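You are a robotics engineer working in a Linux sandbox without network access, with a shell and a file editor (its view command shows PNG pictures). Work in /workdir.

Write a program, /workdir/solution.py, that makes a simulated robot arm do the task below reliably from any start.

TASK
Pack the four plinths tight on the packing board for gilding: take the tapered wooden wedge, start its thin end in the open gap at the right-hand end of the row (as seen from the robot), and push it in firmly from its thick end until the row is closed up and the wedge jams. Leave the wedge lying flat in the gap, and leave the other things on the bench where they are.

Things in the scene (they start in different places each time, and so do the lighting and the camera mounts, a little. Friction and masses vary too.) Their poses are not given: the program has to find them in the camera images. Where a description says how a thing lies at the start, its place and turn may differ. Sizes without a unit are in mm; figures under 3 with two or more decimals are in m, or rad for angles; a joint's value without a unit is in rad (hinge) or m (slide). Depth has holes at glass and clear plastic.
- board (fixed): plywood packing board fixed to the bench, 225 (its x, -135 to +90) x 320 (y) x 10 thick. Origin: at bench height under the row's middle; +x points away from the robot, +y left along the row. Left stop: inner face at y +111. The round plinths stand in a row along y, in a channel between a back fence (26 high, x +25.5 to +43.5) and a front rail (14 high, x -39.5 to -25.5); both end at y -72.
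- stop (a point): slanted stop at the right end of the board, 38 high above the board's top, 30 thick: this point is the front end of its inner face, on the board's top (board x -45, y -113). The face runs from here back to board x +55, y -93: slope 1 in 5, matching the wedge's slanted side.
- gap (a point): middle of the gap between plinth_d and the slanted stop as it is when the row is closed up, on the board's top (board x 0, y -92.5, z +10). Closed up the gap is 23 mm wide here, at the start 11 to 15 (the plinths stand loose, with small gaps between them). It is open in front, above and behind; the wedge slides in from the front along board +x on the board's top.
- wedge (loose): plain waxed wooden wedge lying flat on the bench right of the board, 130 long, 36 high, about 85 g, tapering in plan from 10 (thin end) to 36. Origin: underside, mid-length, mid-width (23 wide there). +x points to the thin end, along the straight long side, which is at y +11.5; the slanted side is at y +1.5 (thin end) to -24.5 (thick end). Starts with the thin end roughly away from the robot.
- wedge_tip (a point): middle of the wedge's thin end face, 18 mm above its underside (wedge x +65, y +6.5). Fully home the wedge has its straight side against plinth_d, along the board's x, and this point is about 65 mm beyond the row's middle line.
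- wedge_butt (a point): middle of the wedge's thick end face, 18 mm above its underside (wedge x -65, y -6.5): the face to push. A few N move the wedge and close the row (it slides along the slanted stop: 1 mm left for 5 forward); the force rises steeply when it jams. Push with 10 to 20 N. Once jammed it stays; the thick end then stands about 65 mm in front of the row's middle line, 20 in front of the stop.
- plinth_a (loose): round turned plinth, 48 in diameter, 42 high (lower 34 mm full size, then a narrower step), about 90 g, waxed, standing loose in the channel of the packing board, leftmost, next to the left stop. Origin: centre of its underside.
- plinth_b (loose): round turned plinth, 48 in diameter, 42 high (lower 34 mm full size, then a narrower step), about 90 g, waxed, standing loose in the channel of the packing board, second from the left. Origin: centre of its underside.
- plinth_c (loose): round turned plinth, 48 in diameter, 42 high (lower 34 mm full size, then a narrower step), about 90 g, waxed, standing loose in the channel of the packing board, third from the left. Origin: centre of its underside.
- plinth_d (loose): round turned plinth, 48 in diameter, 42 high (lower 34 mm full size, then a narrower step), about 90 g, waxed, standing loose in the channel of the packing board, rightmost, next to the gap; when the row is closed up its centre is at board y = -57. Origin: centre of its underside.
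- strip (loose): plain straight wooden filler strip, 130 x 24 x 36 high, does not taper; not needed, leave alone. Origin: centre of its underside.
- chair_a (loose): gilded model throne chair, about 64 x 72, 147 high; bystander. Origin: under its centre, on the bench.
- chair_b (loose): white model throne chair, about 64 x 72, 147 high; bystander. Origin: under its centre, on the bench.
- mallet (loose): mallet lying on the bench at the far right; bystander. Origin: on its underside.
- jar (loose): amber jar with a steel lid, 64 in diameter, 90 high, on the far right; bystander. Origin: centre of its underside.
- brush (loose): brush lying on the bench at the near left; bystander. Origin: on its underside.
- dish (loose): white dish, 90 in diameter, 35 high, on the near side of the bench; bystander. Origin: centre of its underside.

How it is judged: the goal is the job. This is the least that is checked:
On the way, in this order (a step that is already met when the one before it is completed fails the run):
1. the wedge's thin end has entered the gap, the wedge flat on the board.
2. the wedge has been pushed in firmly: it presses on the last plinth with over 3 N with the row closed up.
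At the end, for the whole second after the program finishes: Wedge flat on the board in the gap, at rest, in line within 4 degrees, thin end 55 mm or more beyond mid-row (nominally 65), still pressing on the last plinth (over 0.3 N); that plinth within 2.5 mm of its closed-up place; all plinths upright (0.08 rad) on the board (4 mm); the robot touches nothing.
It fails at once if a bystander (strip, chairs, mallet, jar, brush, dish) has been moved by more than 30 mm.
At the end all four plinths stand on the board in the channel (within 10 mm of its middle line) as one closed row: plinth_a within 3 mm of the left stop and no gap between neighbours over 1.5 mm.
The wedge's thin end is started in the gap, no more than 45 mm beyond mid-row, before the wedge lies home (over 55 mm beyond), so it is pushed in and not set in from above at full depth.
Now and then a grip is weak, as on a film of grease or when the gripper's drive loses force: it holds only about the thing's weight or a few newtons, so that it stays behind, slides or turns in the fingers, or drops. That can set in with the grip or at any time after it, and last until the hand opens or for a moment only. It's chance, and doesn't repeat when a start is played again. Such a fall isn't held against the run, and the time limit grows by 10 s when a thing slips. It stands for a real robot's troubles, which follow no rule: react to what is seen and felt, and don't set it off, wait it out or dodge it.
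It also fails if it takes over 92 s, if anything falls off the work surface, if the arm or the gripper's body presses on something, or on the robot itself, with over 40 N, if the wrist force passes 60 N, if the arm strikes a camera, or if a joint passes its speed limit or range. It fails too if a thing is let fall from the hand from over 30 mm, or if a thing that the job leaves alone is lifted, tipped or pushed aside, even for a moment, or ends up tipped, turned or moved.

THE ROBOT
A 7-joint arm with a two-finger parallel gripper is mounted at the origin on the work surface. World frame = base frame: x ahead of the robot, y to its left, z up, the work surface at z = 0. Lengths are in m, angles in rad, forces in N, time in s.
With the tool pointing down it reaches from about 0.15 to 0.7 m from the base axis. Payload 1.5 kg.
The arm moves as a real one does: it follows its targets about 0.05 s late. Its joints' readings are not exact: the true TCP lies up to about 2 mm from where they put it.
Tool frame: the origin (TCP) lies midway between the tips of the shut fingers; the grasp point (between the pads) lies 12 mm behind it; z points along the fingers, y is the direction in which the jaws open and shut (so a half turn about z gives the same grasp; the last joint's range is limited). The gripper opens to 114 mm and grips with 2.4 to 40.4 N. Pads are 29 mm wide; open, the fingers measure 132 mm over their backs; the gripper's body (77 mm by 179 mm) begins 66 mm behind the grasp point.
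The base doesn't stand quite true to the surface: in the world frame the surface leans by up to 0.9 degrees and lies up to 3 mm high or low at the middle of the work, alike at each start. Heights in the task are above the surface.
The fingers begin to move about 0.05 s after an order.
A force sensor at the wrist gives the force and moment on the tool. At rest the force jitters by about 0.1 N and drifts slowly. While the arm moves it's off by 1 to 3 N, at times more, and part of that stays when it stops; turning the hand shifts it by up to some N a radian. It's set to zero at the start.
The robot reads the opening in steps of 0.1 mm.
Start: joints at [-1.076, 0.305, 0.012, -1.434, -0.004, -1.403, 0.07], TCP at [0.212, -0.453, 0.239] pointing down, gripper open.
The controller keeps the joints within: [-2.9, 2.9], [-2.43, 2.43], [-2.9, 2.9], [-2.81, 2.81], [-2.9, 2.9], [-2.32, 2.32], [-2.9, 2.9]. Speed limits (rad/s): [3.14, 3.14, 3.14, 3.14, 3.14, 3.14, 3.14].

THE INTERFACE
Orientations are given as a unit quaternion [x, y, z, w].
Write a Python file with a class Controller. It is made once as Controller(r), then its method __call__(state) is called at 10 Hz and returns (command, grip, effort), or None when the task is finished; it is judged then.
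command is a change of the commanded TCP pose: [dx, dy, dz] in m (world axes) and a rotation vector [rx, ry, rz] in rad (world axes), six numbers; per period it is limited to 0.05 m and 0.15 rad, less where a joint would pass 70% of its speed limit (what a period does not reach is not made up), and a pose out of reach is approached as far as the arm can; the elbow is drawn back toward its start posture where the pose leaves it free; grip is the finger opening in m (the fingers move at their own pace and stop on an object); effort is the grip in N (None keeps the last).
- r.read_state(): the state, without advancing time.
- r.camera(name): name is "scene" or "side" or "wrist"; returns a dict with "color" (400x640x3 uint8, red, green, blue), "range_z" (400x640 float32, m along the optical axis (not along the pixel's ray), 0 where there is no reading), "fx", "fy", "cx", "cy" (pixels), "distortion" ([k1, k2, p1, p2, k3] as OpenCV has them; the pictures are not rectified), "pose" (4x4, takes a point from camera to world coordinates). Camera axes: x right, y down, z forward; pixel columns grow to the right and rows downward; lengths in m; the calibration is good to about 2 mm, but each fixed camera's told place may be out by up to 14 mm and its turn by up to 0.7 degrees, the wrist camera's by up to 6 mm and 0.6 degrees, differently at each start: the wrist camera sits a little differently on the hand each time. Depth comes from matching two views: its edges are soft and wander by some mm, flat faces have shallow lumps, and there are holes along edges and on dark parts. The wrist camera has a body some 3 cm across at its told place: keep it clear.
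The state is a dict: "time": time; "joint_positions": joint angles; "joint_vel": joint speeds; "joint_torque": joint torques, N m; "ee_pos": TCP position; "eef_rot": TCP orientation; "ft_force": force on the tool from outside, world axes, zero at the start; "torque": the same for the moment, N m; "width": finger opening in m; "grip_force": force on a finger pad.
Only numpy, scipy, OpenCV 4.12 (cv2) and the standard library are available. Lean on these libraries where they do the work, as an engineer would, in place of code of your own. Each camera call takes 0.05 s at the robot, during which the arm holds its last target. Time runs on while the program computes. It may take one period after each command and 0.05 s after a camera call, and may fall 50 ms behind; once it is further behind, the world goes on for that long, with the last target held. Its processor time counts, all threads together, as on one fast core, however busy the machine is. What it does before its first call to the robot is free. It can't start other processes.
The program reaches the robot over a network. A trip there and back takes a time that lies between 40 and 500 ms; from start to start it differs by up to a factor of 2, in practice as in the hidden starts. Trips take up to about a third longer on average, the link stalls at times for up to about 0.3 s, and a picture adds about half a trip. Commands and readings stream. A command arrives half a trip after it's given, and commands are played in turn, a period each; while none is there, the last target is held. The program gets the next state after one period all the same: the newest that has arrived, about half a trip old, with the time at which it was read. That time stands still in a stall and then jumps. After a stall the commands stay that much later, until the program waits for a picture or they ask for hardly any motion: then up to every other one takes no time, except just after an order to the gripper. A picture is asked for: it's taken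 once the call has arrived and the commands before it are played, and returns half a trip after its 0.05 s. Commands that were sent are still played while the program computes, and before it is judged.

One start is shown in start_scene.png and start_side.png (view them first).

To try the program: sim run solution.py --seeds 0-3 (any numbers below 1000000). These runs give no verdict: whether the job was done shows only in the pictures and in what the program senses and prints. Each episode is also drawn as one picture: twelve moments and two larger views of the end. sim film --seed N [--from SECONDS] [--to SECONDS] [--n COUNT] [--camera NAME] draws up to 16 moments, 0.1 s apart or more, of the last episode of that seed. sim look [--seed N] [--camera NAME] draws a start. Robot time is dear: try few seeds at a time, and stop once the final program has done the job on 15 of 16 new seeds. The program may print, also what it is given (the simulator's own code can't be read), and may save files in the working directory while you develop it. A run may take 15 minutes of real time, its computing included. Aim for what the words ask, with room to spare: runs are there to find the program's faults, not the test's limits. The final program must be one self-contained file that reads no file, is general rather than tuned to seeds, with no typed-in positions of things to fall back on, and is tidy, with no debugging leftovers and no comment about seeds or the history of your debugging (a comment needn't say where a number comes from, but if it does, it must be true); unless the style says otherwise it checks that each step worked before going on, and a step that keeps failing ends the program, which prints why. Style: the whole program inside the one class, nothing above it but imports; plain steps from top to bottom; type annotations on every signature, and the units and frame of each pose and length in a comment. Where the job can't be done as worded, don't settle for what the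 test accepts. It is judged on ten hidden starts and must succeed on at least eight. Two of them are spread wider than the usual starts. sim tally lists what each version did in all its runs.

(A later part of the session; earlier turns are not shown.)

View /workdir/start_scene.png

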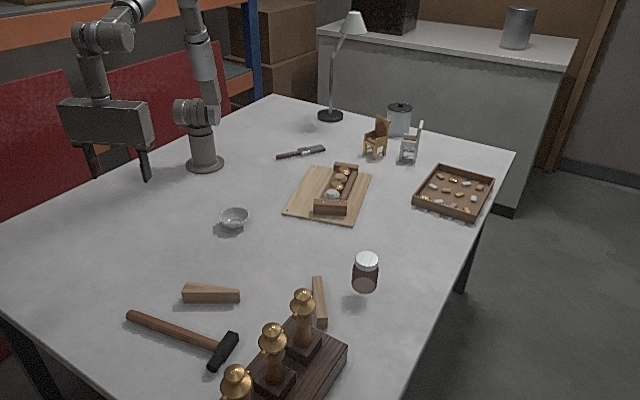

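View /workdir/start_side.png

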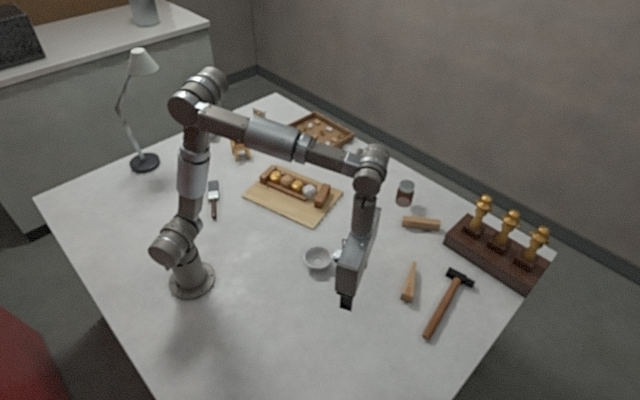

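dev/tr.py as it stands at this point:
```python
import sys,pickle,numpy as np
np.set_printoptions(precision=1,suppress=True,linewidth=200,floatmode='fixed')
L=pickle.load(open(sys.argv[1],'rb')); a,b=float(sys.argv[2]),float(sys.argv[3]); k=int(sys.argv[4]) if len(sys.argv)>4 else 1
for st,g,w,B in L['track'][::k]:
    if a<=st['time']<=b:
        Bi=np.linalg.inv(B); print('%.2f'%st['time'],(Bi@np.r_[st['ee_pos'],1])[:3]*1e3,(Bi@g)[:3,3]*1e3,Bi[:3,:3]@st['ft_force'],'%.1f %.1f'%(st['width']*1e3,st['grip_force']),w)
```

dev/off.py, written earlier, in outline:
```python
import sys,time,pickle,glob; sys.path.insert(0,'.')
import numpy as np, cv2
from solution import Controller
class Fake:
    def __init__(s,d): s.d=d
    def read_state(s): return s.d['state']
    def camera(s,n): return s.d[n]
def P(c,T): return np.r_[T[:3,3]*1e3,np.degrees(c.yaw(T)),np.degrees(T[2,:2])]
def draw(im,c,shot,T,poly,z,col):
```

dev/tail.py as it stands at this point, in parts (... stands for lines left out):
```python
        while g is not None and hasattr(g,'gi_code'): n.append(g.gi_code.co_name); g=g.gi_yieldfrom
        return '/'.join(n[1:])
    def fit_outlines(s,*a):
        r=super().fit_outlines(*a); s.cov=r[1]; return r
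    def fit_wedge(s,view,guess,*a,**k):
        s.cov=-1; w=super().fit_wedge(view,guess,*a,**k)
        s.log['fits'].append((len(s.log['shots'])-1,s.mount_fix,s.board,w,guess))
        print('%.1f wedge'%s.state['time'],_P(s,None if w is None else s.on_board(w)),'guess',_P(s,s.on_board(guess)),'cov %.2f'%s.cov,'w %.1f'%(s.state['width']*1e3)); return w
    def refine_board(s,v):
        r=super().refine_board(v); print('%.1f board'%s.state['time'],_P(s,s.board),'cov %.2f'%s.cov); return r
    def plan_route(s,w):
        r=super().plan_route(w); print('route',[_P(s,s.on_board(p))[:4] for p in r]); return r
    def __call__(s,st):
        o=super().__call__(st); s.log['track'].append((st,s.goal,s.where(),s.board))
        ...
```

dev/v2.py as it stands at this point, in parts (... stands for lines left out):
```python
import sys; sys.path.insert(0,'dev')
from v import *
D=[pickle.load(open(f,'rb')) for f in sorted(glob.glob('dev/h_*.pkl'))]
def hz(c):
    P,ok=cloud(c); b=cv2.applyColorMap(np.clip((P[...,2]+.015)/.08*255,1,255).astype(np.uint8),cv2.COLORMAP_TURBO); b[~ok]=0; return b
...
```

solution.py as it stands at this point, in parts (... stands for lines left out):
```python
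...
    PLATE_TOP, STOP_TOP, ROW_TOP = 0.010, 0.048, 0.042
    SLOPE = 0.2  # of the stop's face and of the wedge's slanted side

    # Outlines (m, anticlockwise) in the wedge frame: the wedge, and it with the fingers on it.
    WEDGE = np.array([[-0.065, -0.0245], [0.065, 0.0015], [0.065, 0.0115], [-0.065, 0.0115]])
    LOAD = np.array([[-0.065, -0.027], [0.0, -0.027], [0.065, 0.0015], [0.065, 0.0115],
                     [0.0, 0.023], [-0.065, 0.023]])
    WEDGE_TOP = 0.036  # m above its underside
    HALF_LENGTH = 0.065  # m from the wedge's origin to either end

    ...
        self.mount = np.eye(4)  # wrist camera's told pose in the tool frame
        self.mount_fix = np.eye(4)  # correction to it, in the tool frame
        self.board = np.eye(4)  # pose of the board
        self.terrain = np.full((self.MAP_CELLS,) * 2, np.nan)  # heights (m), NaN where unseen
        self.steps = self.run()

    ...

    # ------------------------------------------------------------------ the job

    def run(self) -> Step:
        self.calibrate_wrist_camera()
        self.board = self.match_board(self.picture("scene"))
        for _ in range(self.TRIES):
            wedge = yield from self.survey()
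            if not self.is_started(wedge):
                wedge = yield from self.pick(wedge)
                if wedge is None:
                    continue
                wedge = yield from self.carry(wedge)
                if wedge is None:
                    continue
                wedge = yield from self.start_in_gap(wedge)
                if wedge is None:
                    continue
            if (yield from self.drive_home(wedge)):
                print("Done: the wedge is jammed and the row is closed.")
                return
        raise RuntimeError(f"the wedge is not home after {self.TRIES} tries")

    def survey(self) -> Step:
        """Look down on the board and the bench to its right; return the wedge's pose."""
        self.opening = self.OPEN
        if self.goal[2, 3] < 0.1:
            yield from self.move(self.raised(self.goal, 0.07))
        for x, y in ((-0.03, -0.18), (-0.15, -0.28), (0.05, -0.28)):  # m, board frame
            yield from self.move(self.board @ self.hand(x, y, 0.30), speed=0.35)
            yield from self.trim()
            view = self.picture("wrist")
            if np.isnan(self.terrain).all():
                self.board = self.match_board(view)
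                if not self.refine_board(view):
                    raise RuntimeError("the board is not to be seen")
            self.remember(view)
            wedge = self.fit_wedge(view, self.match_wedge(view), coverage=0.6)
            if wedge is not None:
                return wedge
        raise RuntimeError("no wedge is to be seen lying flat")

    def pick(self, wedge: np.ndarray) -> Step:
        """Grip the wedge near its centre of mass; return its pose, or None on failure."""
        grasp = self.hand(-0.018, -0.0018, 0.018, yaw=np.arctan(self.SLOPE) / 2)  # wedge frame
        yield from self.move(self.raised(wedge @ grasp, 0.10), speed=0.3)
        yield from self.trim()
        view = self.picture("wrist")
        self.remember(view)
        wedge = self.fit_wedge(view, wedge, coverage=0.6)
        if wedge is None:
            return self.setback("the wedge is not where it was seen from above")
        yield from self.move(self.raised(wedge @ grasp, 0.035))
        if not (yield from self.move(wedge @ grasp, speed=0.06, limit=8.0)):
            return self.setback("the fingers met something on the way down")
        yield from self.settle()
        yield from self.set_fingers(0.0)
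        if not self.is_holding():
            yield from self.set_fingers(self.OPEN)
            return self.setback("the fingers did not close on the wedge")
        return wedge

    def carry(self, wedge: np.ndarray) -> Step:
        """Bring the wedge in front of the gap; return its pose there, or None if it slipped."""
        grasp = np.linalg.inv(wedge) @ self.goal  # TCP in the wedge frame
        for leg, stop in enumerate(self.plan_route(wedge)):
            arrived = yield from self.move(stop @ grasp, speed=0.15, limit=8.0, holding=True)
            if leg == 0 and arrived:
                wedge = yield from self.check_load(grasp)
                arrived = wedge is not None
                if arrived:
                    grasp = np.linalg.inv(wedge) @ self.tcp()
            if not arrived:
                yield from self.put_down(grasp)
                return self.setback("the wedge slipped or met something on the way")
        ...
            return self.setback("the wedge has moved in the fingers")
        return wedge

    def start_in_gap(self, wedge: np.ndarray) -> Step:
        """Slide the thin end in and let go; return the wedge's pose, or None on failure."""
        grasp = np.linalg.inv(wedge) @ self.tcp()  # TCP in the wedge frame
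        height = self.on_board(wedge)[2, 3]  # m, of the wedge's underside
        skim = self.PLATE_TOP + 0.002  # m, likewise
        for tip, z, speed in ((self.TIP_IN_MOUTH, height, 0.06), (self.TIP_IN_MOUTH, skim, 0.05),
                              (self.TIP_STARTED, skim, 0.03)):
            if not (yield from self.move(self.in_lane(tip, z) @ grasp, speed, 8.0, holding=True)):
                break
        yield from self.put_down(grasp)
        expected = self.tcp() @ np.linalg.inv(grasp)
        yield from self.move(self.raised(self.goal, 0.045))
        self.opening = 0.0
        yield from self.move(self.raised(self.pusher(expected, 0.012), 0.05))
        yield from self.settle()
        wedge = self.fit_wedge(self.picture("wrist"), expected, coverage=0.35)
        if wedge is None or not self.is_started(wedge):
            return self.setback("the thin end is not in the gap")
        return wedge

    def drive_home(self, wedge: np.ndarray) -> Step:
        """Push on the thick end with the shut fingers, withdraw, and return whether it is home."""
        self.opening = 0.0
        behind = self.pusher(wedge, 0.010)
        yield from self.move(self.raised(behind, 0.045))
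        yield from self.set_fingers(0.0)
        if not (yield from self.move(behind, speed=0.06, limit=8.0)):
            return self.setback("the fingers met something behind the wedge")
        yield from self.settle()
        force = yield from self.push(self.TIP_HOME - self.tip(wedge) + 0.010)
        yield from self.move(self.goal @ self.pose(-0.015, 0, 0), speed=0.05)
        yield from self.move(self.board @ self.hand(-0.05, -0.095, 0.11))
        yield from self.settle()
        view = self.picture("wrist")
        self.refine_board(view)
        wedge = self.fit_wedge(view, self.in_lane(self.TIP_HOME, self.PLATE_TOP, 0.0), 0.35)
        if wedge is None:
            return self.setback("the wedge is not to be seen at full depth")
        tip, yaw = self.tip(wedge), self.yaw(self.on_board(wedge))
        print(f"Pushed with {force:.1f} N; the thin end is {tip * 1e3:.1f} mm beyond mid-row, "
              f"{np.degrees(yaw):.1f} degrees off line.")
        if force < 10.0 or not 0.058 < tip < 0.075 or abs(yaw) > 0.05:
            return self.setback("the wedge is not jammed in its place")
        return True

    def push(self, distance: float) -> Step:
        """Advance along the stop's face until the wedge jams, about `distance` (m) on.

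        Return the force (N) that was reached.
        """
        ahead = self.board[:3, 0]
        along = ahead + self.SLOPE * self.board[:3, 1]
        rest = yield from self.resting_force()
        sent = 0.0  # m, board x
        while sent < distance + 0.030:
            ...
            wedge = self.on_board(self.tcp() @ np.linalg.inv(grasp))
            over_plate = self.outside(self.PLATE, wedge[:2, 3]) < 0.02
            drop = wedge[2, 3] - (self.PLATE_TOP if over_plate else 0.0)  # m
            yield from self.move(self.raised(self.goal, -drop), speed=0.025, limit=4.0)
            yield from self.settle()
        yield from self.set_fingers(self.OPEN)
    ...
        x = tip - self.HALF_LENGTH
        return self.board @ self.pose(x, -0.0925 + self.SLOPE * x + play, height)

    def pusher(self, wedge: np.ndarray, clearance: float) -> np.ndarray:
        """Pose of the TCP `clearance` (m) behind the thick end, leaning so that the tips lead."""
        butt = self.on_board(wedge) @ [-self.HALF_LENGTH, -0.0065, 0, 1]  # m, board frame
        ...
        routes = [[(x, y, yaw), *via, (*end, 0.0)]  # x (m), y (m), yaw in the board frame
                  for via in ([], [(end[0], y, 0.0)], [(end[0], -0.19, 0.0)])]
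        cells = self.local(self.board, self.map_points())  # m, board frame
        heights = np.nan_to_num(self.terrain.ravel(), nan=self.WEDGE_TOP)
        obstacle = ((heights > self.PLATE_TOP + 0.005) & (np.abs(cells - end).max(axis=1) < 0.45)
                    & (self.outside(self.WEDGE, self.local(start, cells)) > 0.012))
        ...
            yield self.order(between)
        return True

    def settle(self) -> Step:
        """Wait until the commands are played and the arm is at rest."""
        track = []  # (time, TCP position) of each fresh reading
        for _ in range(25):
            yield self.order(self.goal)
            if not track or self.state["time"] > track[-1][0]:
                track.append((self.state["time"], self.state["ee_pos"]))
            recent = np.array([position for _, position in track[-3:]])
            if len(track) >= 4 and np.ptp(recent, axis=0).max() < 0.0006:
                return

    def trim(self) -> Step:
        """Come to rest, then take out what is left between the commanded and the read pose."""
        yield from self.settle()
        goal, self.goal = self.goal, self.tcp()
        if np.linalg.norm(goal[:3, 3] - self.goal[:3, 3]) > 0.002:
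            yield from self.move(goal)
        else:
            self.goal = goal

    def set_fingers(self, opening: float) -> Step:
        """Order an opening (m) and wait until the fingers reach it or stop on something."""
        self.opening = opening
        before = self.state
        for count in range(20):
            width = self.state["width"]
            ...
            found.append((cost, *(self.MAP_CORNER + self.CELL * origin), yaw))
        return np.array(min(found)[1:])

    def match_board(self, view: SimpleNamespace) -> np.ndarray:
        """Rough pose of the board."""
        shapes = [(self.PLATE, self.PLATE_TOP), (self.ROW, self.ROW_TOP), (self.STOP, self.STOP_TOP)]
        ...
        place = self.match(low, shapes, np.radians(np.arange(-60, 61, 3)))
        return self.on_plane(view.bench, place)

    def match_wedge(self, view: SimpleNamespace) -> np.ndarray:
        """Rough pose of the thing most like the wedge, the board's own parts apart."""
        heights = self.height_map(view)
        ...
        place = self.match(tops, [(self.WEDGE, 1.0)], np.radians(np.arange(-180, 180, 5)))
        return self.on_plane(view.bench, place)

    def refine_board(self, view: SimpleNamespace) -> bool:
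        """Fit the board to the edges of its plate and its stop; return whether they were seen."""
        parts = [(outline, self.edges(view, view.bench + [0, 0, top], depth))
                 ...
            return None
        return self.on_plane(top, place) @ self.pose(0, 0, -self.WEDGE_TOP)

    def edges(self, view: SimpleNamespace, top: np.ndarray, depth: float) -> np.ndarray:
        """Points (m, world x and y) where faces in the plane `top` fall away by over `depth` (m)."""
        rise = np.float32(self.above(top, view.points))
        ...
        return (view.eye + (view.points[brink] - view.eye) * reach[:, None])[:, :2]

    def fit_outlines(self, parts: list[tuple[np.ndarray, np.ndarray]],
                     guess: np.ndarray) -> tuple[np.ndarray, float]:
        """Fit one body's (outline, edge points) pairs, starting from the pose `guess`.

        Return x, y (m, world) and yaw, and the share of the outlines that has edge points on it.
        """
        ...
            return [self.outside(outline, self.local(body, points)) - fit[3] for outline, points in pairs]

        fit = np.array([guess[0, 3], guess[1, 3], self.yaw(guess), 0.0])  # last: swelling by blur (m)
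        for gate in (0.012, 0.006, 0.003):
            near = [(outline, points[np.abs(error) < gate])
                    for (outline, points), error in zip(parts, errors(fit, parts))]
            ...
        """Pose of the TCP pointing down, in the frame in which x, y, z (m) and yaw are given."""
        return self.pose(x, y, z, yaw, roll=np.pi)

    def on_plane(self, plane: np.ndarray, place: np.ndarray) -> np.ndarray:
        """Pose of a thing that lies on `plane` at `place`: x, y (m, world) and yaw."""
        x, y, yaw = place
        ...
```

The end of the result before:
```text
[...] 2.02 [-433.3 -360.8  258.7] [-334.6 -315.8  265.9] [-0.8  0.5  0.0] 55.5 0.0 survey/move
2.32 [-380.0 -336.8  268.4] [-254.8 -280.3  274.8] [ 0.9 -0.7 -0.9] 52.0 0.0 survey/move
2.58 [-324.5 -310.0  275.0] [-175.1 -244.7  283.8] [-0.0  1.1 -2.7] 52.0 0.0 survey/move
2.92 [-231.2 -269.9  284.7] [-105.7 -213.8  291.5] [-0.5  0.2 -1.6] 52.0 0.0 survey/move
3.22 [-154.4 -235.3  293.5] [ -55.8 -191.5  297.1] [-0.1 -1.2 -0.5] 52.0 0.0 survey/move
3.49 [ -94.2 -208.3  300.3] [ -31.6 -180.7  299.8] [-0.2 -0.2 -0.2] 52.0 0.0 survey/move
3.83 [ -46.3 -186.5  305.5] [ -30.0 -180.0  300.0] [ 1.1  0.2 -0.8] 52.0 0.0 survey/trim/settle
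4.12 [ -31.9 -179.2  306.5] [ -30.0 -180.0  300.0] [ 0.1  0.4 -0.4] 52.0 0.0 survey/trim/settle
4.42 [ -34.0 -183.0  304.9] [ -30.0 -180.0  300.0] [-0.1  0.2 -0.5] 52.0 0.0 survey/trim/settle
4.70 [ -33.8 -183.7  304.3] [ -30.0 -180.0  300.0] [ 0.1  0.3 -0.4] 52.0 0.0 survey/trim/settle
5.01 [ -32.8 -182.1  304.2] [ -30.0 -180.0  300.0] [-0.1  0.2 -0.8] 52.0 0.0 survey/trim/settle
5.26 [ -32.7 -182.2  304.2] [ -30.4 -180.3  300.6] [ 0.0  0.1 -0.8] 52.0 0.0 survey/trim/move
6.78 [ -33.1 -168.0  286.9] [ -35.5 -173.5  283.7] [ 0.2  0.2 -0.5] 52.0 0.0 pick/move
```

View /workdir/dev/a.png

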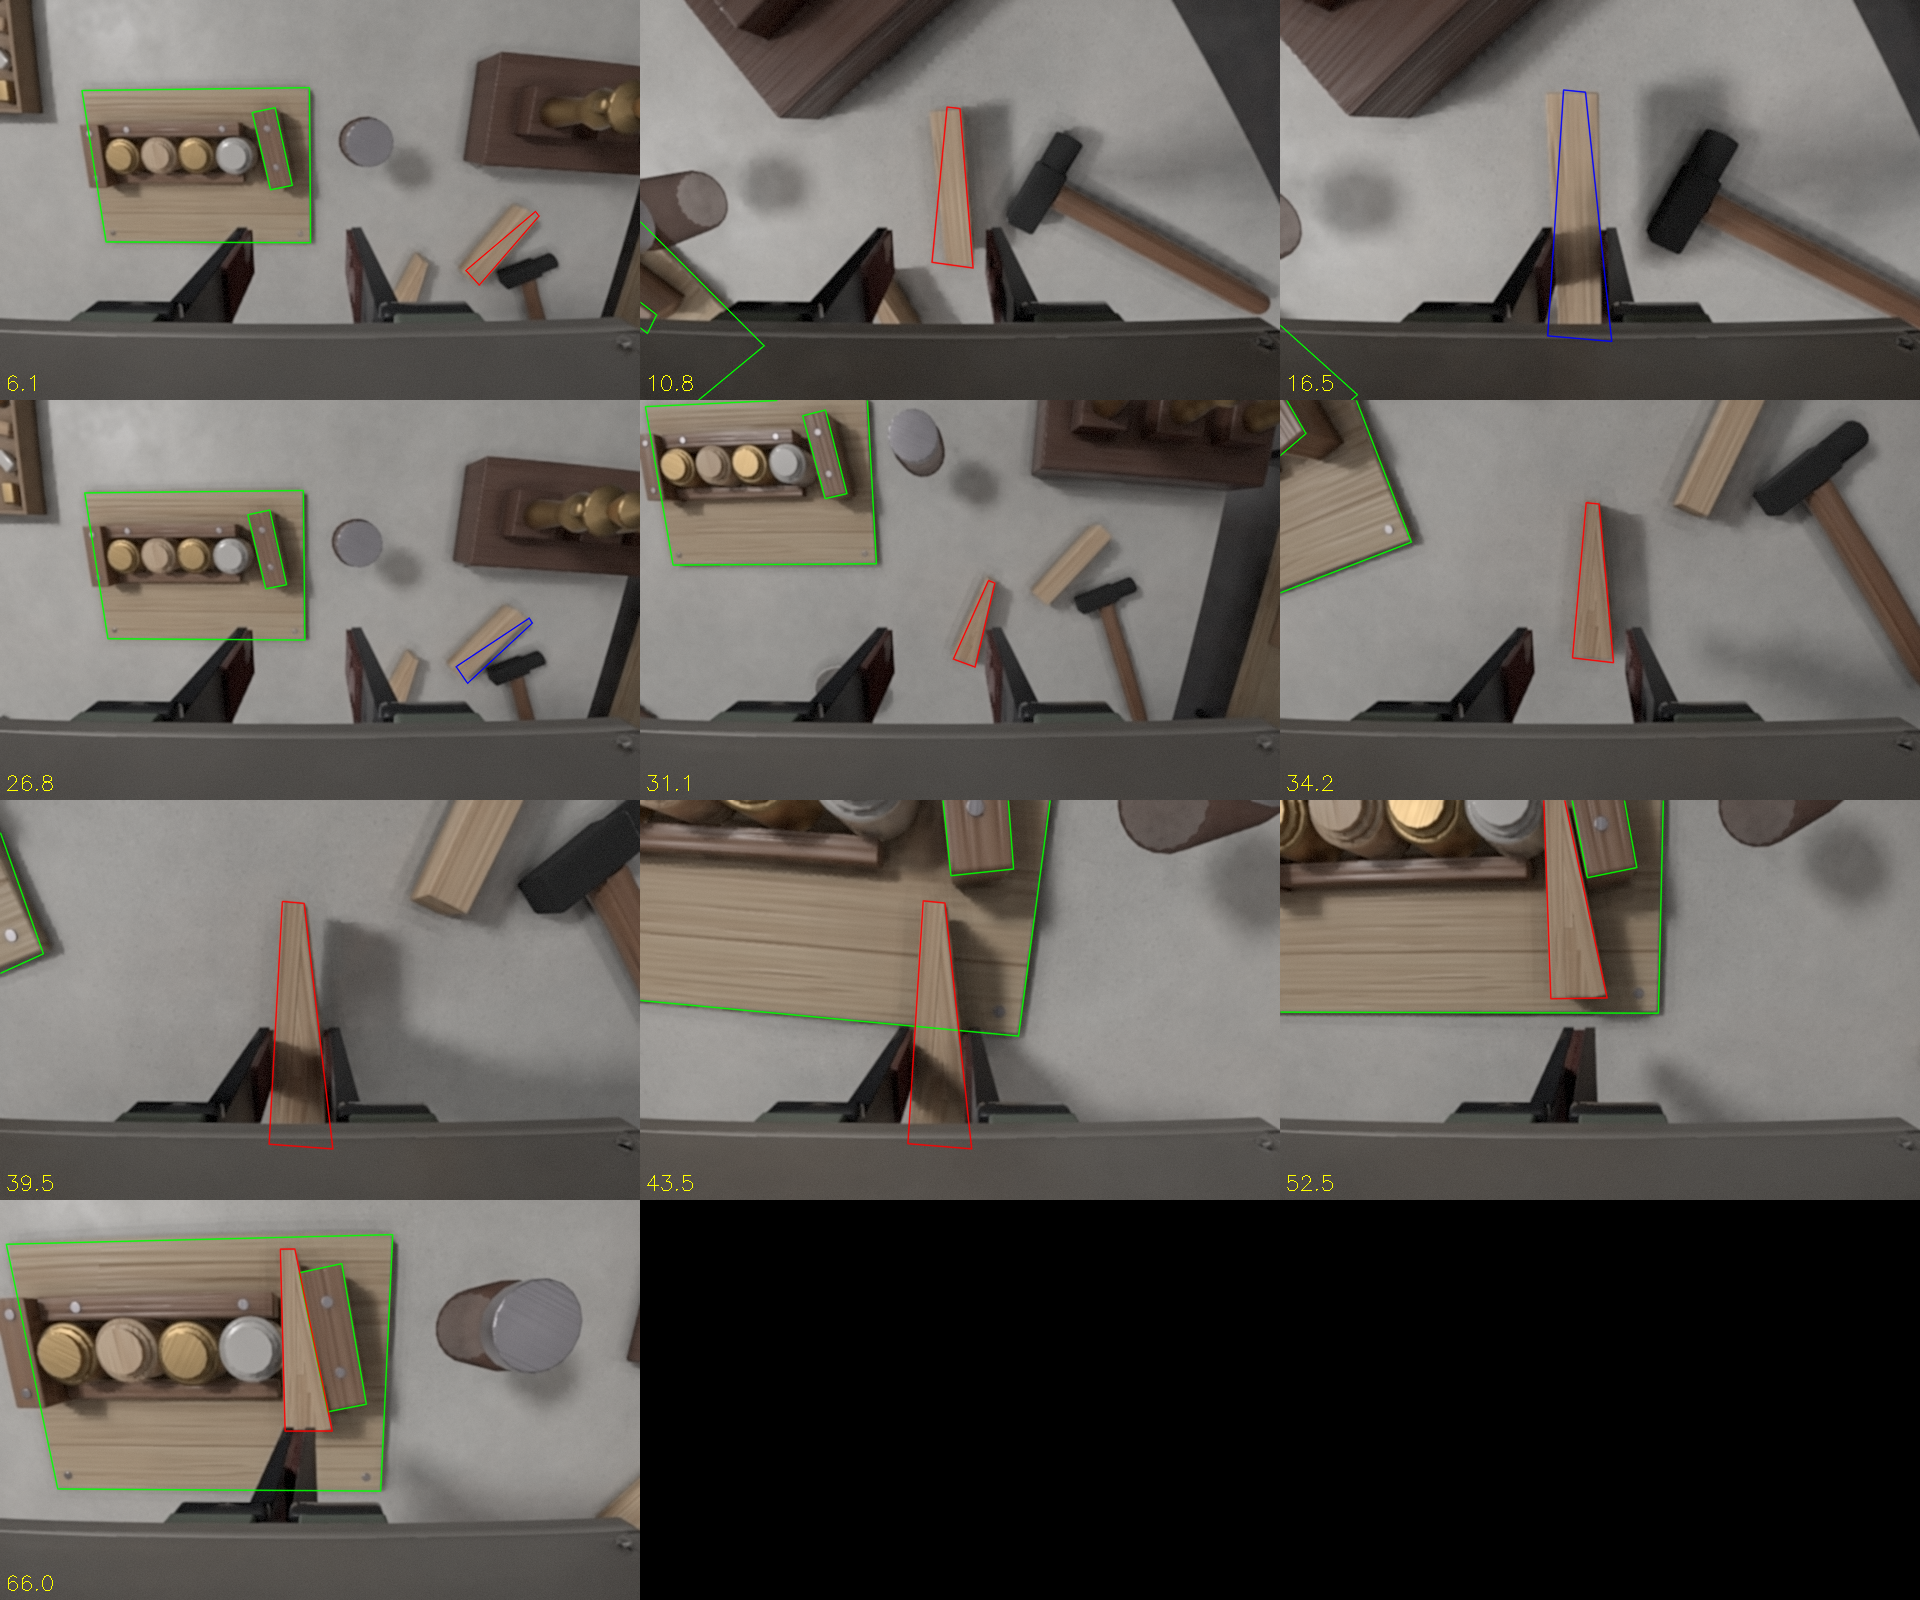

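```bash
cd /workdir; python3 dev/tr.py dev/r_1799217819161.pkl 34 39.5 2;  python3 dev/tr.py dev/r_1799217790099.pkl 8 19 2
python3 - <<'E'
s=open('solution.py').read()
def rep(a,b,n=1):
    global s
    assert s.count(a)==n,(a,s.count(a)); s=s.replace(a,b)
def between(a,b,new):
    global s
    i=s.index(a); j=s.index(b,i); s=s[:i]+new+s[j:]
between("    def run(self)","    def carry(",'''    def run(self) -> Step:
        self.calibrate_wrist_camera()
        self.take_overview()
        for _ in range(self.TRIES):
            wedge = yield from self.survey()
            if not self.is_started(wedge):
                wedge = yield from self.pick(wedge)
                if wedge is None:
                    continue
                wedge = yield from self.carry(wedge)
                if wedge is None:
                    continue
                wedge = yield from self.start_in_gap(wedge)
                if wedge is None:
                    continue
            if (yield from self.drive_home(wedge)):
                print("Done: the wedge is jammed and the row is closed.")
                return
        raise RuntimeError(f"the wedge is not home after {self.TRIES} tries")

    def take_overview(self) -> None:
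        """Get the board's rough pose and a first map of the bench from the scene camera."""
        view = self.picture("scene")
        heights = self.height_map(view)
        shapes = [(self.PLATE, self.PLATE_TOP), (self.ROW, self.ROW_TOP), (self.STOP, self.STOP_TOP)]
        low = np.where(heights < 0.06, heights, 0.0)
        self.board = self.on_plane(view.bench, self.match(low, shapes, np.radians(np.arange(-60, 61, 3))))
        # Things are widened by this camera's uncertainty, and unseen places count as occupied.
        self.terrain = ndimage.maximum_filter(np.nan_to_num(heights, nan=self.WEDGE_TOP), 11)

    def survey(self) -> Step:
        """Look down on the board and the bench to its right; return the wedge's pose."""
        if self.goal[2, 3] < 0.1:
            yield from self.move(self.raised(self.goal, 0.07))
        self.opening = 0.0  # shut fingers hide the least
        x, y = (self.board @ [-0.08, -0.17, 0, 1])[:2]  # m, world: beside the board's right end
        x = min(x, 0.47)  # stay well within reach
        board_seen = False
        for dx, dy in ((0.0, 0.0), (-0.11, -0.12), (0.09, -0.12), (-0.11, 0.08)):  # m, world axes
            yield from self.move(self.hand(x + dx, y + dy, 0.32, lean=0.1), speed=0.35)
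            view = yield from self.look()
            board_seen = board_seen or self.refine_board(view, reach=0.03)
            if board_seen:
                self.remember(view)
                wedge, seen = self.fit_wedge(view, self.match_wedge(view))
                if seen > 0.72 or (seen > 0.35 and self.is_started(wedge)):
                    return wedge
        raise RuntimeError("no wedge is to be seen lying flat" if board_seen else "no board is to be seen")

    def pick(self, wedge: np.ndarray) -> Step:
        """Grip the wedge near its centre of mass; return its pose, or None on failure."""
        grasp = self.hand(-0.018, -0.0018, 0.018, yaw=np.arctan(self.SLOPE) / 2)  # wedge frame
        self.opening = self.OPEN
        yield from self.move(self.raised(wedge @ grasp, 0.10), speed=0.3)
        view = yield from self.look()
        self.remember(view)
        wedge, seen = self.fit_wedge(view, wedge)
        if seen < 0.75:
            return self.setback("the thing under the hand is not shaped like the wedge")
        yield from self.move(self.raised(wedge @ grasp, 0.035))
        if not (yield from self.move(wedge @ grasp, speed=0.06, limit=8.0)):
            return self.setback("the fingers met something on the way down")
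        yield from self.settle()
        yield from self.set_fingers(0.0)
        if not self.is_holding():
            yield from self.set_fingers(self.OPEN)
            return self.setback("the fingers did not close on the wedge")
        return wedge

''')
between("    def start_in_gap(","    def push(",'''    def start_in_gap(self, wedge: np.ndarray) -> Step:
        """Slide the thin end in and let go; return the wedge's pose, or None on failure."""
        grasp = np.linalg.inv(wedge) @ self.tcp()  # TCP in the wedge frame
        height = self.on_board(wedge)[2, 3]  # m, of the wedge's underside
        skim = self.PLATE_TOP + 0.002  # m, likewise
        # The opening tells where on the taper the pads are; they must stay short of the stop.
        pad_front = (0.023 - self.state["width"]) / self.SLOPE + 2 * self.FINGER_FRONT  # m, wedge x
        deepest = self.STOP[:, 0].min() - 0.008 - pad_front + self.HALF_LENGTH  # m, board x
        for tip, z, speed in ((self.TIP_IN_MOUTH, height, 0.06), (self.TIP_IN_MOUTH, skim, 0.05),
                              (min(self.TIP_STARTED, deepest), skim, 0.04)):
            if not (yield from self.move(self.in_lane(tip, z) @ grasp, speed, 8.0, holding=True)):
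                break
        yield from self.put_down(grasp)
        expected = self.tcp() @ np.linalg.inv(grasp)
        yield from self.move(self.raised(self.goal, 0.045))
        self.opening = 0.0
        yield from self.move(self.raised(self.pusher(expected), 0.05))
        wedge, seen = self.fit_wedge((yield from self.look()), expected)
        if seen < 0.35 or not self.is_started(wedge):
            return self.setback("the thin end is not in the gap")
        return wedge

    def drive_home(self, wedge: np.ndarray) -> Step:
        """Push on the thick end with the shut fingers, withdraw, and return whether it is home."""
        behind = self.pusher(wedge)
        yield from self.move(self.raised(behind, 0.045))
        if not (yield from self.move(behind, speed=0.06, limit=8.0)):
            return self.setback("the fingers met something behind the wedge")
        yield from self.settle()
        force = yield from self.push(self.TIP_HOME - self.tip(wedge) + self.STAND_OFF)

        # The arm gives under the load: back right off the wedge before rising, or it is dragged up.
        clear = self.shifted(self.goal, -self.board[:3, 0] * 0.015)
        clear[:2, 3] += self.state["ee_pos"][:2] - self.goal[:2, 3]
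        yield from self.move(clear, speed=0.05)
        yield from self.settle()
        yield from self.move(self.raised(clear, 0.05))
        yield from self.move(self.board @ self.hand(-0.07, -0.085, 0.12))

        view = yield from self.look()
        self.refine_board(view)
        wedge, seen = self.fit_wedge(view, self.in_lane(self.TIP_HOME, self.PLATE_TOP, play=0.0))
        if seen < 0.35:
            return self.setback("the wedge is not to be seen at full depth")
        placed = self.on_board(wedge)
        tip, yaw, tilt = self.tip(wedge), self.yaw(placed), np.arccos(min(placed[2, 2], 1.0))
        print(f"Pushed with {force:.1f} N: thin end {tip * 1e3:.1f} mm beyond mid-row, "
              f"{np.degrees(yaw):.1f} degrees off line, {np.degrees(tilt):.1f} off flat.")
        if force < 10.0 or not 0.060 < tip < 0.075 or abs(yaw) > 0.05 or tilt > 0.04:
            return self.setback("the wedge is not jammed flat in its place")
        return True

''')
rep("""        yield from self.settle()
        view = self.picture("wrist")
        if near_board:
            self.refine_board(view)
        wedge = self.fit_wedge(view, view.tcp @ np.linalg.inv(grasp), coverage=0.4)
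        if wedge is None or not self.is_holding():""","""        view = yield from self.look()
        if near_board:
            self.refine_board(view)
        wedge, seen = self.fit_wedge(view, view.tcp @ np.linalg.inv(grasp))
        if seen < 0.4 or not self.is_holding():""")
rep("speed=0.025, limit=4.0","speed=0.025, limit=6.0")
between("    def pusher(","    def tip(",'''    def pusher(self, wedge: np.ndarray) -> np.ndarray:
        """Pose of the TCP just behind the thick end, leaning so that the fingertips touch first."""
        x, y = (self.on_board(wedge) @ [-self.HALF_LENGTH, -0.0065, 0, 1])[:2]  # m, board frame
        return self.board @ self.hand(x - self.FINGER_FRONT - self.STAND_OFF,
                                      y - self.SLOPE * self.STAND_OFF, self.PLATE_TOP + 0.011, lean=0.08)

''')
rep("    TRIES = 4\n","    STAND_OFF = 0.011  # m from that edge to the thick end before the push\n    TRIES = 4\n")
between("    def settle(","    def set_fingers(",'''    def settle(self) -> Step:
        """Wait until the arm is at rest near its commanded pose, for 2 s at most."""
        track = []  # (time, TCP position) of each fresh reading
        for _ in range(20):
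            yield self.order(self.goal)
            if not track or self.state["time"] > track[-1][0]:
                track.append((self.state["time"], self.state["ee_pos"]))
            recent = np.array([position for _, position in track[-3:]])
            near = np.linalg.norm(recent[-1] - self.goal[:3, 3]) < 0.008
            if near and len(track) >= 4 and np.ptp(recent, axis=0).max() < 0.0006:
                return

    def look(self) -> Step:
        """Come to rest and return the wrist camera's view.

        All commands have been played by then, so a TCP that is off its commanded pose resets it.
        """
        yield from self.settle()
        view = self.picture("wrist")
        if np.linalg.norm(self.state["ee_pos"] - self.goal[:3, 3]) > 0.0025:
            self.goal = self.tcp()
        return view

''')
between("    def match_board(","    def match_wedge(","")
between("    def refine_board(","    def edges(",'''    def refine_board(self, view: SimpleNamespace, reach: float = 0.012) -> bool:
        """Fit the board to its plate's and stop's edges within `reach` (m); return whether it fits."""
        parts = [(outline, self.edges(view, view.bench + [0, 0, top], depth))
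                 for outline, top, depth in ((self.PLATE, self.PLATE_TOP, 0.005),
                                             (self.STOP, self.STOP_TOP, 0.008))]
        place, seen = self.fit_outlines(parts, self.board, reach)
        if seen > 0.2:
            self.board = self.on_plane(view.bench, place)
        return seen > 0.2

    def fit_wedge(self, view: SimpleNamespace, guess: np.ndarray) -> tuple[np.ndarray, float]:
        """Pose of the wedge near `guess`, and the share of its outline that is seen.

        The share is zero where the straight strip fits the edges better than the wedge does.
        """
        ceiling = self.on_board(guess)[2, 3] + self.WEDGE_TOP + 0.024  # m, height
        points = view.points[(view.heights > 0.022) & (view.heights < ceiling)]
        points = points[self.outside(self.WEDGE, self.local(guess, points[:, :2])) < -0.003]
        if len(points) < 100:
            return guess, 0.0
        top = self.fit_plane(points[::1 + len(points) // 2000], 0.0015)
        if np.linalg.norm(top[:2]) > 0.45:
            return guess, 0.0
        edges, start = self.edges(view, top, 0.007), guess @ self.pose(0, 0, self.WEDGE_TOP)
        place, seen = self.fit_outlines([(self.WEDGE, edges)], start)
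        _, seen_as_strip = self.fit_outlines([(self.STRIP, edges)], start)
        wedge = self.on_plane(top, place) @ self.pose(0, 0, -self.WEDGE_TOP)
        return wedge, seen if seen > seen_as_strip else 0.0

''')
rep("""                     guess: np.ndarray) -> tuple[np.ndarray, float]:
        \"\"\"Fit one body's (outline, edge points) pairs, starting from the pose `guess`.
""","""                     guess: np.ndarray, reach: float = 0.012) -> tuple[np.ndarray, float]:
        \"\"\"Fit one body's (outline, edge points) pairs, from a pose `guess` good to `reach` (m).
""")
rep("for gate in (0.012, 0.006, 0.003):","for gate in np.geomspace(reach, 0.003, 4):")
rep("""    WEDGE_TOP = 0.036""","""    STRIP = np.array([[-0.065, -0.012], [0.065, -0.012], [0.065, 0.012], [-0.065, 0.012]])
    WEDGE_TOP = 0.036""")
rep("in the wedge frame: the wedge, and it with the fingers on it.","in their own frames: the wedge, it with the fingers on, the strip.")
between("    def hand(","    def on_plane(",'''    def hand(self, x: float, y: float, z: float, yaw: float = 0.0, lean: float = 0.0) -> np.ndarray:
        """Pose of the TCP pointing down, tips ahead by `lean`, in the frame of x, y, z (m) and yaw."""
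        return self.pose(x, y, z, yaw, -lean, np.pi)

''')
rep("self.terrain = np.full((self.MAP_CELLS,) * 2, np.nan)  # heights (m), NaN where unseen","self.terrain = np.zeros((self.MAP_CELLS,) * 2)  # the map of heights (m)")
rep("heights = np.nan_to_num(self.terrain.ravel(), nan=self.WEDGE_TOP)","heights = self.terrain.ravel()")
open('solution.py','w').write(s)
t=open('dev/tail.py').read()
t=t.replace("r=super().fit_outlines(*a); s.cov=r[1]; return r","r=super().fit_outlines(*a); s.cov=r[1]; return r")
t=t.replace("s.cov=-1; w=super().fit_wedge(view,guess,*a,**k)","s.cov=-1; w,seen=super().fit_wedge(view,guess,*a,**k)").replace("'cov %.2f'%s.cov,'w %.1f'%(s.state['width']*1e3)); return w","'cov %.2f strip %.2f'%(seen,s.cov),'w %.1f'%(s.state['width']*1e3)); return w,seen")
t=t.replace("def refine_board(s,v):\n        r=super().refine_board(v);","def refine_board(s,v,**k):\n        b=s.board; r=super().refine_board(v,**k);").replace("'cov %.2f'%s.cov); return r","'cov %.2f'%s.cov,'was',_P(s,s.on_board(b))[:4]); return r")
t=t.replace("r=super().plan_route(w);","r=super().plan_route(w); s.log.setdefault('routes',[]).append((s.terrain,r,s.board));")
open('dev/tail.py','w').write(t)
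E
cat > dev/off3.py <<'E'
import sys; sys.path.insert(0,'dev')
from off import *
rng=np.random.default_rng(0)
for f in sorted(glob.glob('dev/h_*.pkl')):
    d=pickle.load(open(f,'rb')); fk=Fake(dict(G[0])); c=Controller(fk); c.calibrate_wrist_camera(); fk.d['scene']=d['scene']; c.take_overview(); fk.d['wrist']=d[0]; v=c.picture('wrist')
    b=c.board; c.refine_board(v,reach=.03); B=c.board; print(P(c,np.linalg.inv(B)@b)); e=[]
    for i in range(25):
        a=rng.uniform(0,6.3); c.board=B@c.pose(.028*np.cos(a),.028*np.sin(a),0,rng.uniform(-.07,.07)); ok=c.refine_board(v,reach=.03); e.append(np.linalg.norm((np.linalg.inv(B)@c.board)[:2,3])*1e3*(1 if ok else -1))
    print(np.array(e))
E
python3 dev/off3.py
```

```text
34.34 [-236.0 -307.8  117.9] [-236.7 -309.1  111.8] [ 0.4  0.3 -0.7] 52.0 0.0 pick/move
34.56 [-235.5 -307.3  117.9] [-236.4 -309.3   95.5] [ 0.3  0.3 -0.7] 52.0 0.0 pick/move
34.70 [-235.1 -307.2  116.9] [-235.9 -309.6   75.3] [ 0.3  0.2 -0.2] 52.0 0.0 pick/move
34.96 [-235.9 -308.6  100.4] [-235.6 -309.8   59.0] [0.3 0.4 0.0] 52.0 0.0 pick/move
35.12 [-236.0 -308.9   83.8] [-235.5 -309.9   52.8] [ 0.2  0.4 -0.3] 52.0 0.0 pick/move
35.34 [-235.9 -308.2   65.0] [-235.5 -309.9   50.0] [ 0.8  1.0 -1.2] 52.0 0.0 pick/move
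35.54 [-235.4 -309.9   54.9] [-235.5 -309.9   42.5] [-0.2  0.7 -0.4] 52.0 0.0 pick/move
35.76 [-235.0 -309.7   52.0] [-235.5 -310.0   32.8] [ 0.3 -0.1 -0.2] 52.0 0.0 pick/move
35.92 [-235.2 -309.9   48.2] [-235.5 -310.0   23.8] [ 0.1  0.7 -0.4] 52.0 0.0 pick/move
36.15 [-235.4 -309.7   37.9] [-235.5 -310.0   18.5] [-0.0  0.3 -0.6] 52.0 0.0 pick/move
36.35 [-235.5 -309.7   28.1] [-235.5 -310.0   17.8] [ 0.2  0.1 -0.5] 52.0 0.0 pick/settle
36.55 [-235.4 -309.7   20.6] [-235.5 -310.0   17.8] [ 0.3  0.1 -0.8] 52.0 0.0 pick/settle
36.73 [-235.5 -309.6   17.9] [-235.5 -310.0   17.8] [ 0.0  0.3 -0.5] 52.0 0.0 pick/settle
36.94 [-235.4 -309.7   17.7] [-235.5 -310.0   17.8] [ 0.3 -0.0 -0.5] 52.0 0.0 pick/set_fingers
37.12 [-235.4 -309.6   17.7] [-235.5 -310.0   17.8] [ 0.3  0.2 -0.5] 52.0 0.0 pick/set_fingers
37.35 [-235.5 -309.6   17.8] [-235.5 -310.0   17.8] [ 0.3  0.2 -0.3] 52.0 0.0 pick/set_fingers
37.54 [-235.5 -309.6   17.8] [-235.5 -310.0   17.8] [ 0.3  0.2 -0.4] 36.1 0.0 pick/set_fingers
37.76 [-235.5 -309.7   17.8] [-235.5 -310.0   19.1] [0.4 0.0 0.3] 28.9 19.9 carry/move
37.94 [-235.5 -309.7   17.8] [-235.5 -310.0   27.9] [ 0.3 -0.1  0.6] 28.9 19.9 carry/move
38.16 [-235.9 -309.1   17.6] [-235.5 -310.0   36.6] [0.1 0.2 0.2] 27.4 19.9 carry/move
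38.33 [-237.3 -307.9   17.8] [-235.5 -310.0   38.0] [-0.4  0.7 -1.5] 27.4 19.9 carry/check_load/settle
38.54 [-236.5 -308.5   28.9] [-235.5 -310.0   38.0] [ 0.6 -0.4 -0.9] 27.4 19.9 carry/check_load/settle
38.74 [-235.6 -309.4   37.1] [-235.5 -310.0   38.0] [-0.0  0.2 -1.7] 27.4 19.9 carry/check_load/settle
38.92 [-235.6 -309.5   37.7] [-235.1 -309.1   38.0] [-0.0  0.1 -1.6] 27.4 19.9 carry/move
8.62 [ -36.9 -282.9  118.0] [ -36.9 -284.3  104.8] [-0.4 -0.3 -0.3] 52.0 0.0 pick/move
8.82 [ -35.9 -283.5  116.9] [ -36.6 -285.7   85.9] [-0.7  0.1 -0.6] 52.0 0.0 pick/move
9.02 [ -35.5 -283.9  105.3] [ -36.3 -287.1   67.0] [-0.7 -0.1 -0.1] 52.0 0.0 pick/move
9.18 [ -35.9 -284.8   89.9] [ -36.1 -288.0   55.4] [-0.2 -0.5 -0.3] 52.0 0.0 pick/move
9.38 [ -36.0 -286.4   70.1] [ -36.1 -288.1   53.1] [-0.4 -0.5 -0.1] 52.0 0.0 pick/move
9.62 [ -36.5 -287.3   56.1] [ -36.1 -288.2   47.7] [ 0.4 -0.1 -0.2] 52.0 0.0 pick/move
9.82 [ -36.0 -288.0   53.3] [ -36.2 -288.2   38.8] [-0.3 -0.3 -0.4] 52.0 0.0 pick/move
9.99 [ -35.8 -288.0   49.5] [ -36.2 -288.3   29.0] [-0.9  0.2 -0.7] 52.0 0.0 pick/move
10.22 [ -36.0 -287.9   39.7] [ -36.2 -288.4   21.6] [-1.0 -0.2 -0.4] 52.0 0.0 pick/move
10.41 [ -36.1 -287.9   30.3] [ -36.2 -288.4   18.8] [-0.9  0.0 -0.2] 52.0 0.0 pick/move
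10.60 [ -36.2 -287.9   22.6] [ -36.2 -288.4   18.8] [-0.1 -0.3 -0.3] 52.0 0.0 pick/settle
10.82 [ -36.1 -288.0   18.9] [ -36.2 -288.4   18.8] [-0.5 -0.4 -0.3] 52.0 0.0 pick/settle
11.02 [ -36.2 -288.0   18.7] [ -36.2 -288.4   18.8] [-0.4 -0.2 -0.3] 52.0 0.0 pick/set_fingers
11.22 [ -36.5 -287.9   18.6] [ -36.2 -288.4   18.8] [-0.7 -0.1 -0.7] 52.0 0.0 pick/set_fingers
11.42 [ -36.7 -287.8   18.4] [ -36.2 -288.4   18.8] [-0.5 -0.4 -0.6] 47.4 0.0 pick/set_fingers
11.59 [ -36.6 -288.0   18.3] [ -36.2 -288.4   18.8] [-0.5 -0.2 -0.4] 29.6 20.0 pick/set_fingers
11.81 [ -36.7 -287.9   18.3] [ -36.2 -288.4   20.1] [-0.3 -0.3 -0.6] 29.5 19.9 carry/move
12.01 [ -36.7 -287.8   18.3] [ -36.2 -288.5   30.1] [-0.3 -0.3 -1.3] 29.5 19.9 carry/move
12.22 [ -36.5 -287.7   18.9] [ -36.2 -288.6   45.3] [-0.3 -0.2 -1.3] 29.5 19.9 carry/move
12.42 [ -37.5 -286.6   25.0] [ -36.2 -288.7   58.7] [-1.4  0.4 -1.5] 29.5 19.9 carry/move
12.62 [ -36.0 -287.0   42.0] [ -36.2 -288.8   64.0] [-0.9  0.0 -0.8] 29.5 19.9 carry/move
12.82 [ -36.0 -288.4   57.0] [ -36.2 -288.8   64.0] [-0.4 -0.3 -1.4] 29.5 19.9 carry/check_load/settle
13.02 [ -35.9 -288.7   63.8] [ -36.2 -288.8   64.0] [ 0.1 -0.5 -1.3] 29.5 19.9 carry/check_load/settle
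13.19 [ -36.0 -288.5   64.1] [ -37.7 -288.7   64.0] [-0.2 -0.1 -1.2] 29.5 19.9 carry/move
13.96 [ -35.9 -288.3   64.3] [ -49.7 -287.8   64.0] [-0.7 -0.3 -1.1] 29.5 19.9 carry/move
14.17 [ -36.0 -288.5   64.4] [ -70.8 -286.4   63.9] [-0.6  0.1 -0.9] 29.5 19.9 carry/move
14.36 [ -46.1 -287.6   64.2] [ -96.3 -284.7   63.8] [-0.3 -0.2 -1.2] 29.5 19.9 carry/move
14.53 [ -62.9 -286.6   64.1] [-120.3 -283.1   63.8] [ 0.2  0.3 -0.8] 29.5 19.9 carry/move
14.76 [ -91.9 -284.7   64.3] [-137.3 -281.9   63.7] [-0.5 -0.1 -0.8] 29.5 19.9 carry/move
14.96 [-117.3 -282.8   64.4] [-143.5 -281.5   63.7] [-0.7 -0.5 -0.6] 29.5 19.9 carry/move
15.16 [-136.0 -281.4   64.4] [-143.5 -277.1   63.7] [-1.0  0.1 -1.5] 29.5 19.9 carry/move
15.33 [-143.2 -281.0   64.0] [-143.5 -264.2   63.7] [-0.8  0.1 -1.7] 29.5 19.9 carry/move
15.55 [-144.2 -280.3   63.9] [-143.5 -244.4   63.7] [-0.2 -0.6 -1.5] 29.5 19.9 carry/move
15.76 [-143.6 -267.3   63.7] [-143.5 -219.6   63.7] [ 0.5  0.1 -1.5] 29.5 19.9 carry/move
15.96 [-143.4 -247.9   63.7] [-143.5 -192.7   63.7] [-0.1  0.3 -1.6] 29.5 19.9 carry/move
16.13 [-143.4 -227.1   63.8] [-143.5 -166.5   63.7] [ 0.1 -0.0 -1.8] 29.5 19.9 carry/move
16.36 [-143.3 -197.1   63.8] [-143.5 -143.9   63.7] [ 0.5 -0.7 -1.6] 29.5 19.9 carry/move
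16.54 [-143.4 -172.6   63.8] [-143.5 -127.3   63.7] [-0.8  0.2 -1.4] 29.5 19.9 carry/move
16.75 [-143.3 -146.7   63.8] [-143.5 -118.5   63.7] [-0.5  0.0 -1.1] 29.5 19.9 carry/move
16.96 [-143.4 -128.3   63.8] [-143.5 -117.4   63.7] [-0.4 -0.5 -1.4] 29.5 19.9 carry/check_load/settle
17.13 [-143.3 -119.6   63.7] [-143.5 -117.4   63.7] [-0.4  0.4 -0.6] 29.5 19.9 carry/check_load/settle
17.37 [-143.3 -116.5   63.7] [-143.5 -117.4   63.7] [-0.3 -0.1 -1.4] 29.5 19.9 carry/check_load/settle
17.53 [-144.2 -114.6   65.3] [-143.6 -115.3   65.2] [-0.3 -0.2 -1.8] 29.5 19.9 start_in_gap/move
18.26 [-144.7 -115.0   65.4] [-138.4 -114.6   65.3] [-0.4 -0.1 -1.4] 29.5 19.9 start_in_gap/move
18.49 [-144.0 -115.0   65.5] [-129.6 -113.4   65.3] [-0.6 -0.1 -1.2] 29.5 19.9 start_in_gap/move
18.66 [-139.6 -114.5   65.5] [-120.1 -112.0   65.4] [-0.4  0.1 -1.4] 29.5 19.9 start_in_gap/move
18.88 [-132.8 -113.7   65.3] [-112.8 -111.0   65.4] [-0.2  0.5 -1.1] 29.5 19.9 start_in_gap/move
[ 4.95 -0.39 16.8  -1.46 -0.13  0.21]
[0. 0. 0. 0. 0. 0. 0. 0. 0. 0. 0. 0. 0. 0. 0. 0. 0. 0. 0. 0. 0. 0. 0. 0. 0.]
[ 9.07 -3.56 -1.08  2.38  0.56  0.29]
[0. 0. 0. 0. 0. 0. 0. 0. 0. 0. 0. 0. 0. 0. 0. 0. 0. 0. 0. 0. 0. 0. 0. 0. 0.]
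[-2.51 14.05  6.4  -0.81 -0.06  1.13]
[0. 0. 0. 0. 0. 0. 0. 0. 0. 0. 0. 0. 0. 0. 0. 0. 0. 0. 0. 0. 0. 0. 0. 0. 0.]
```

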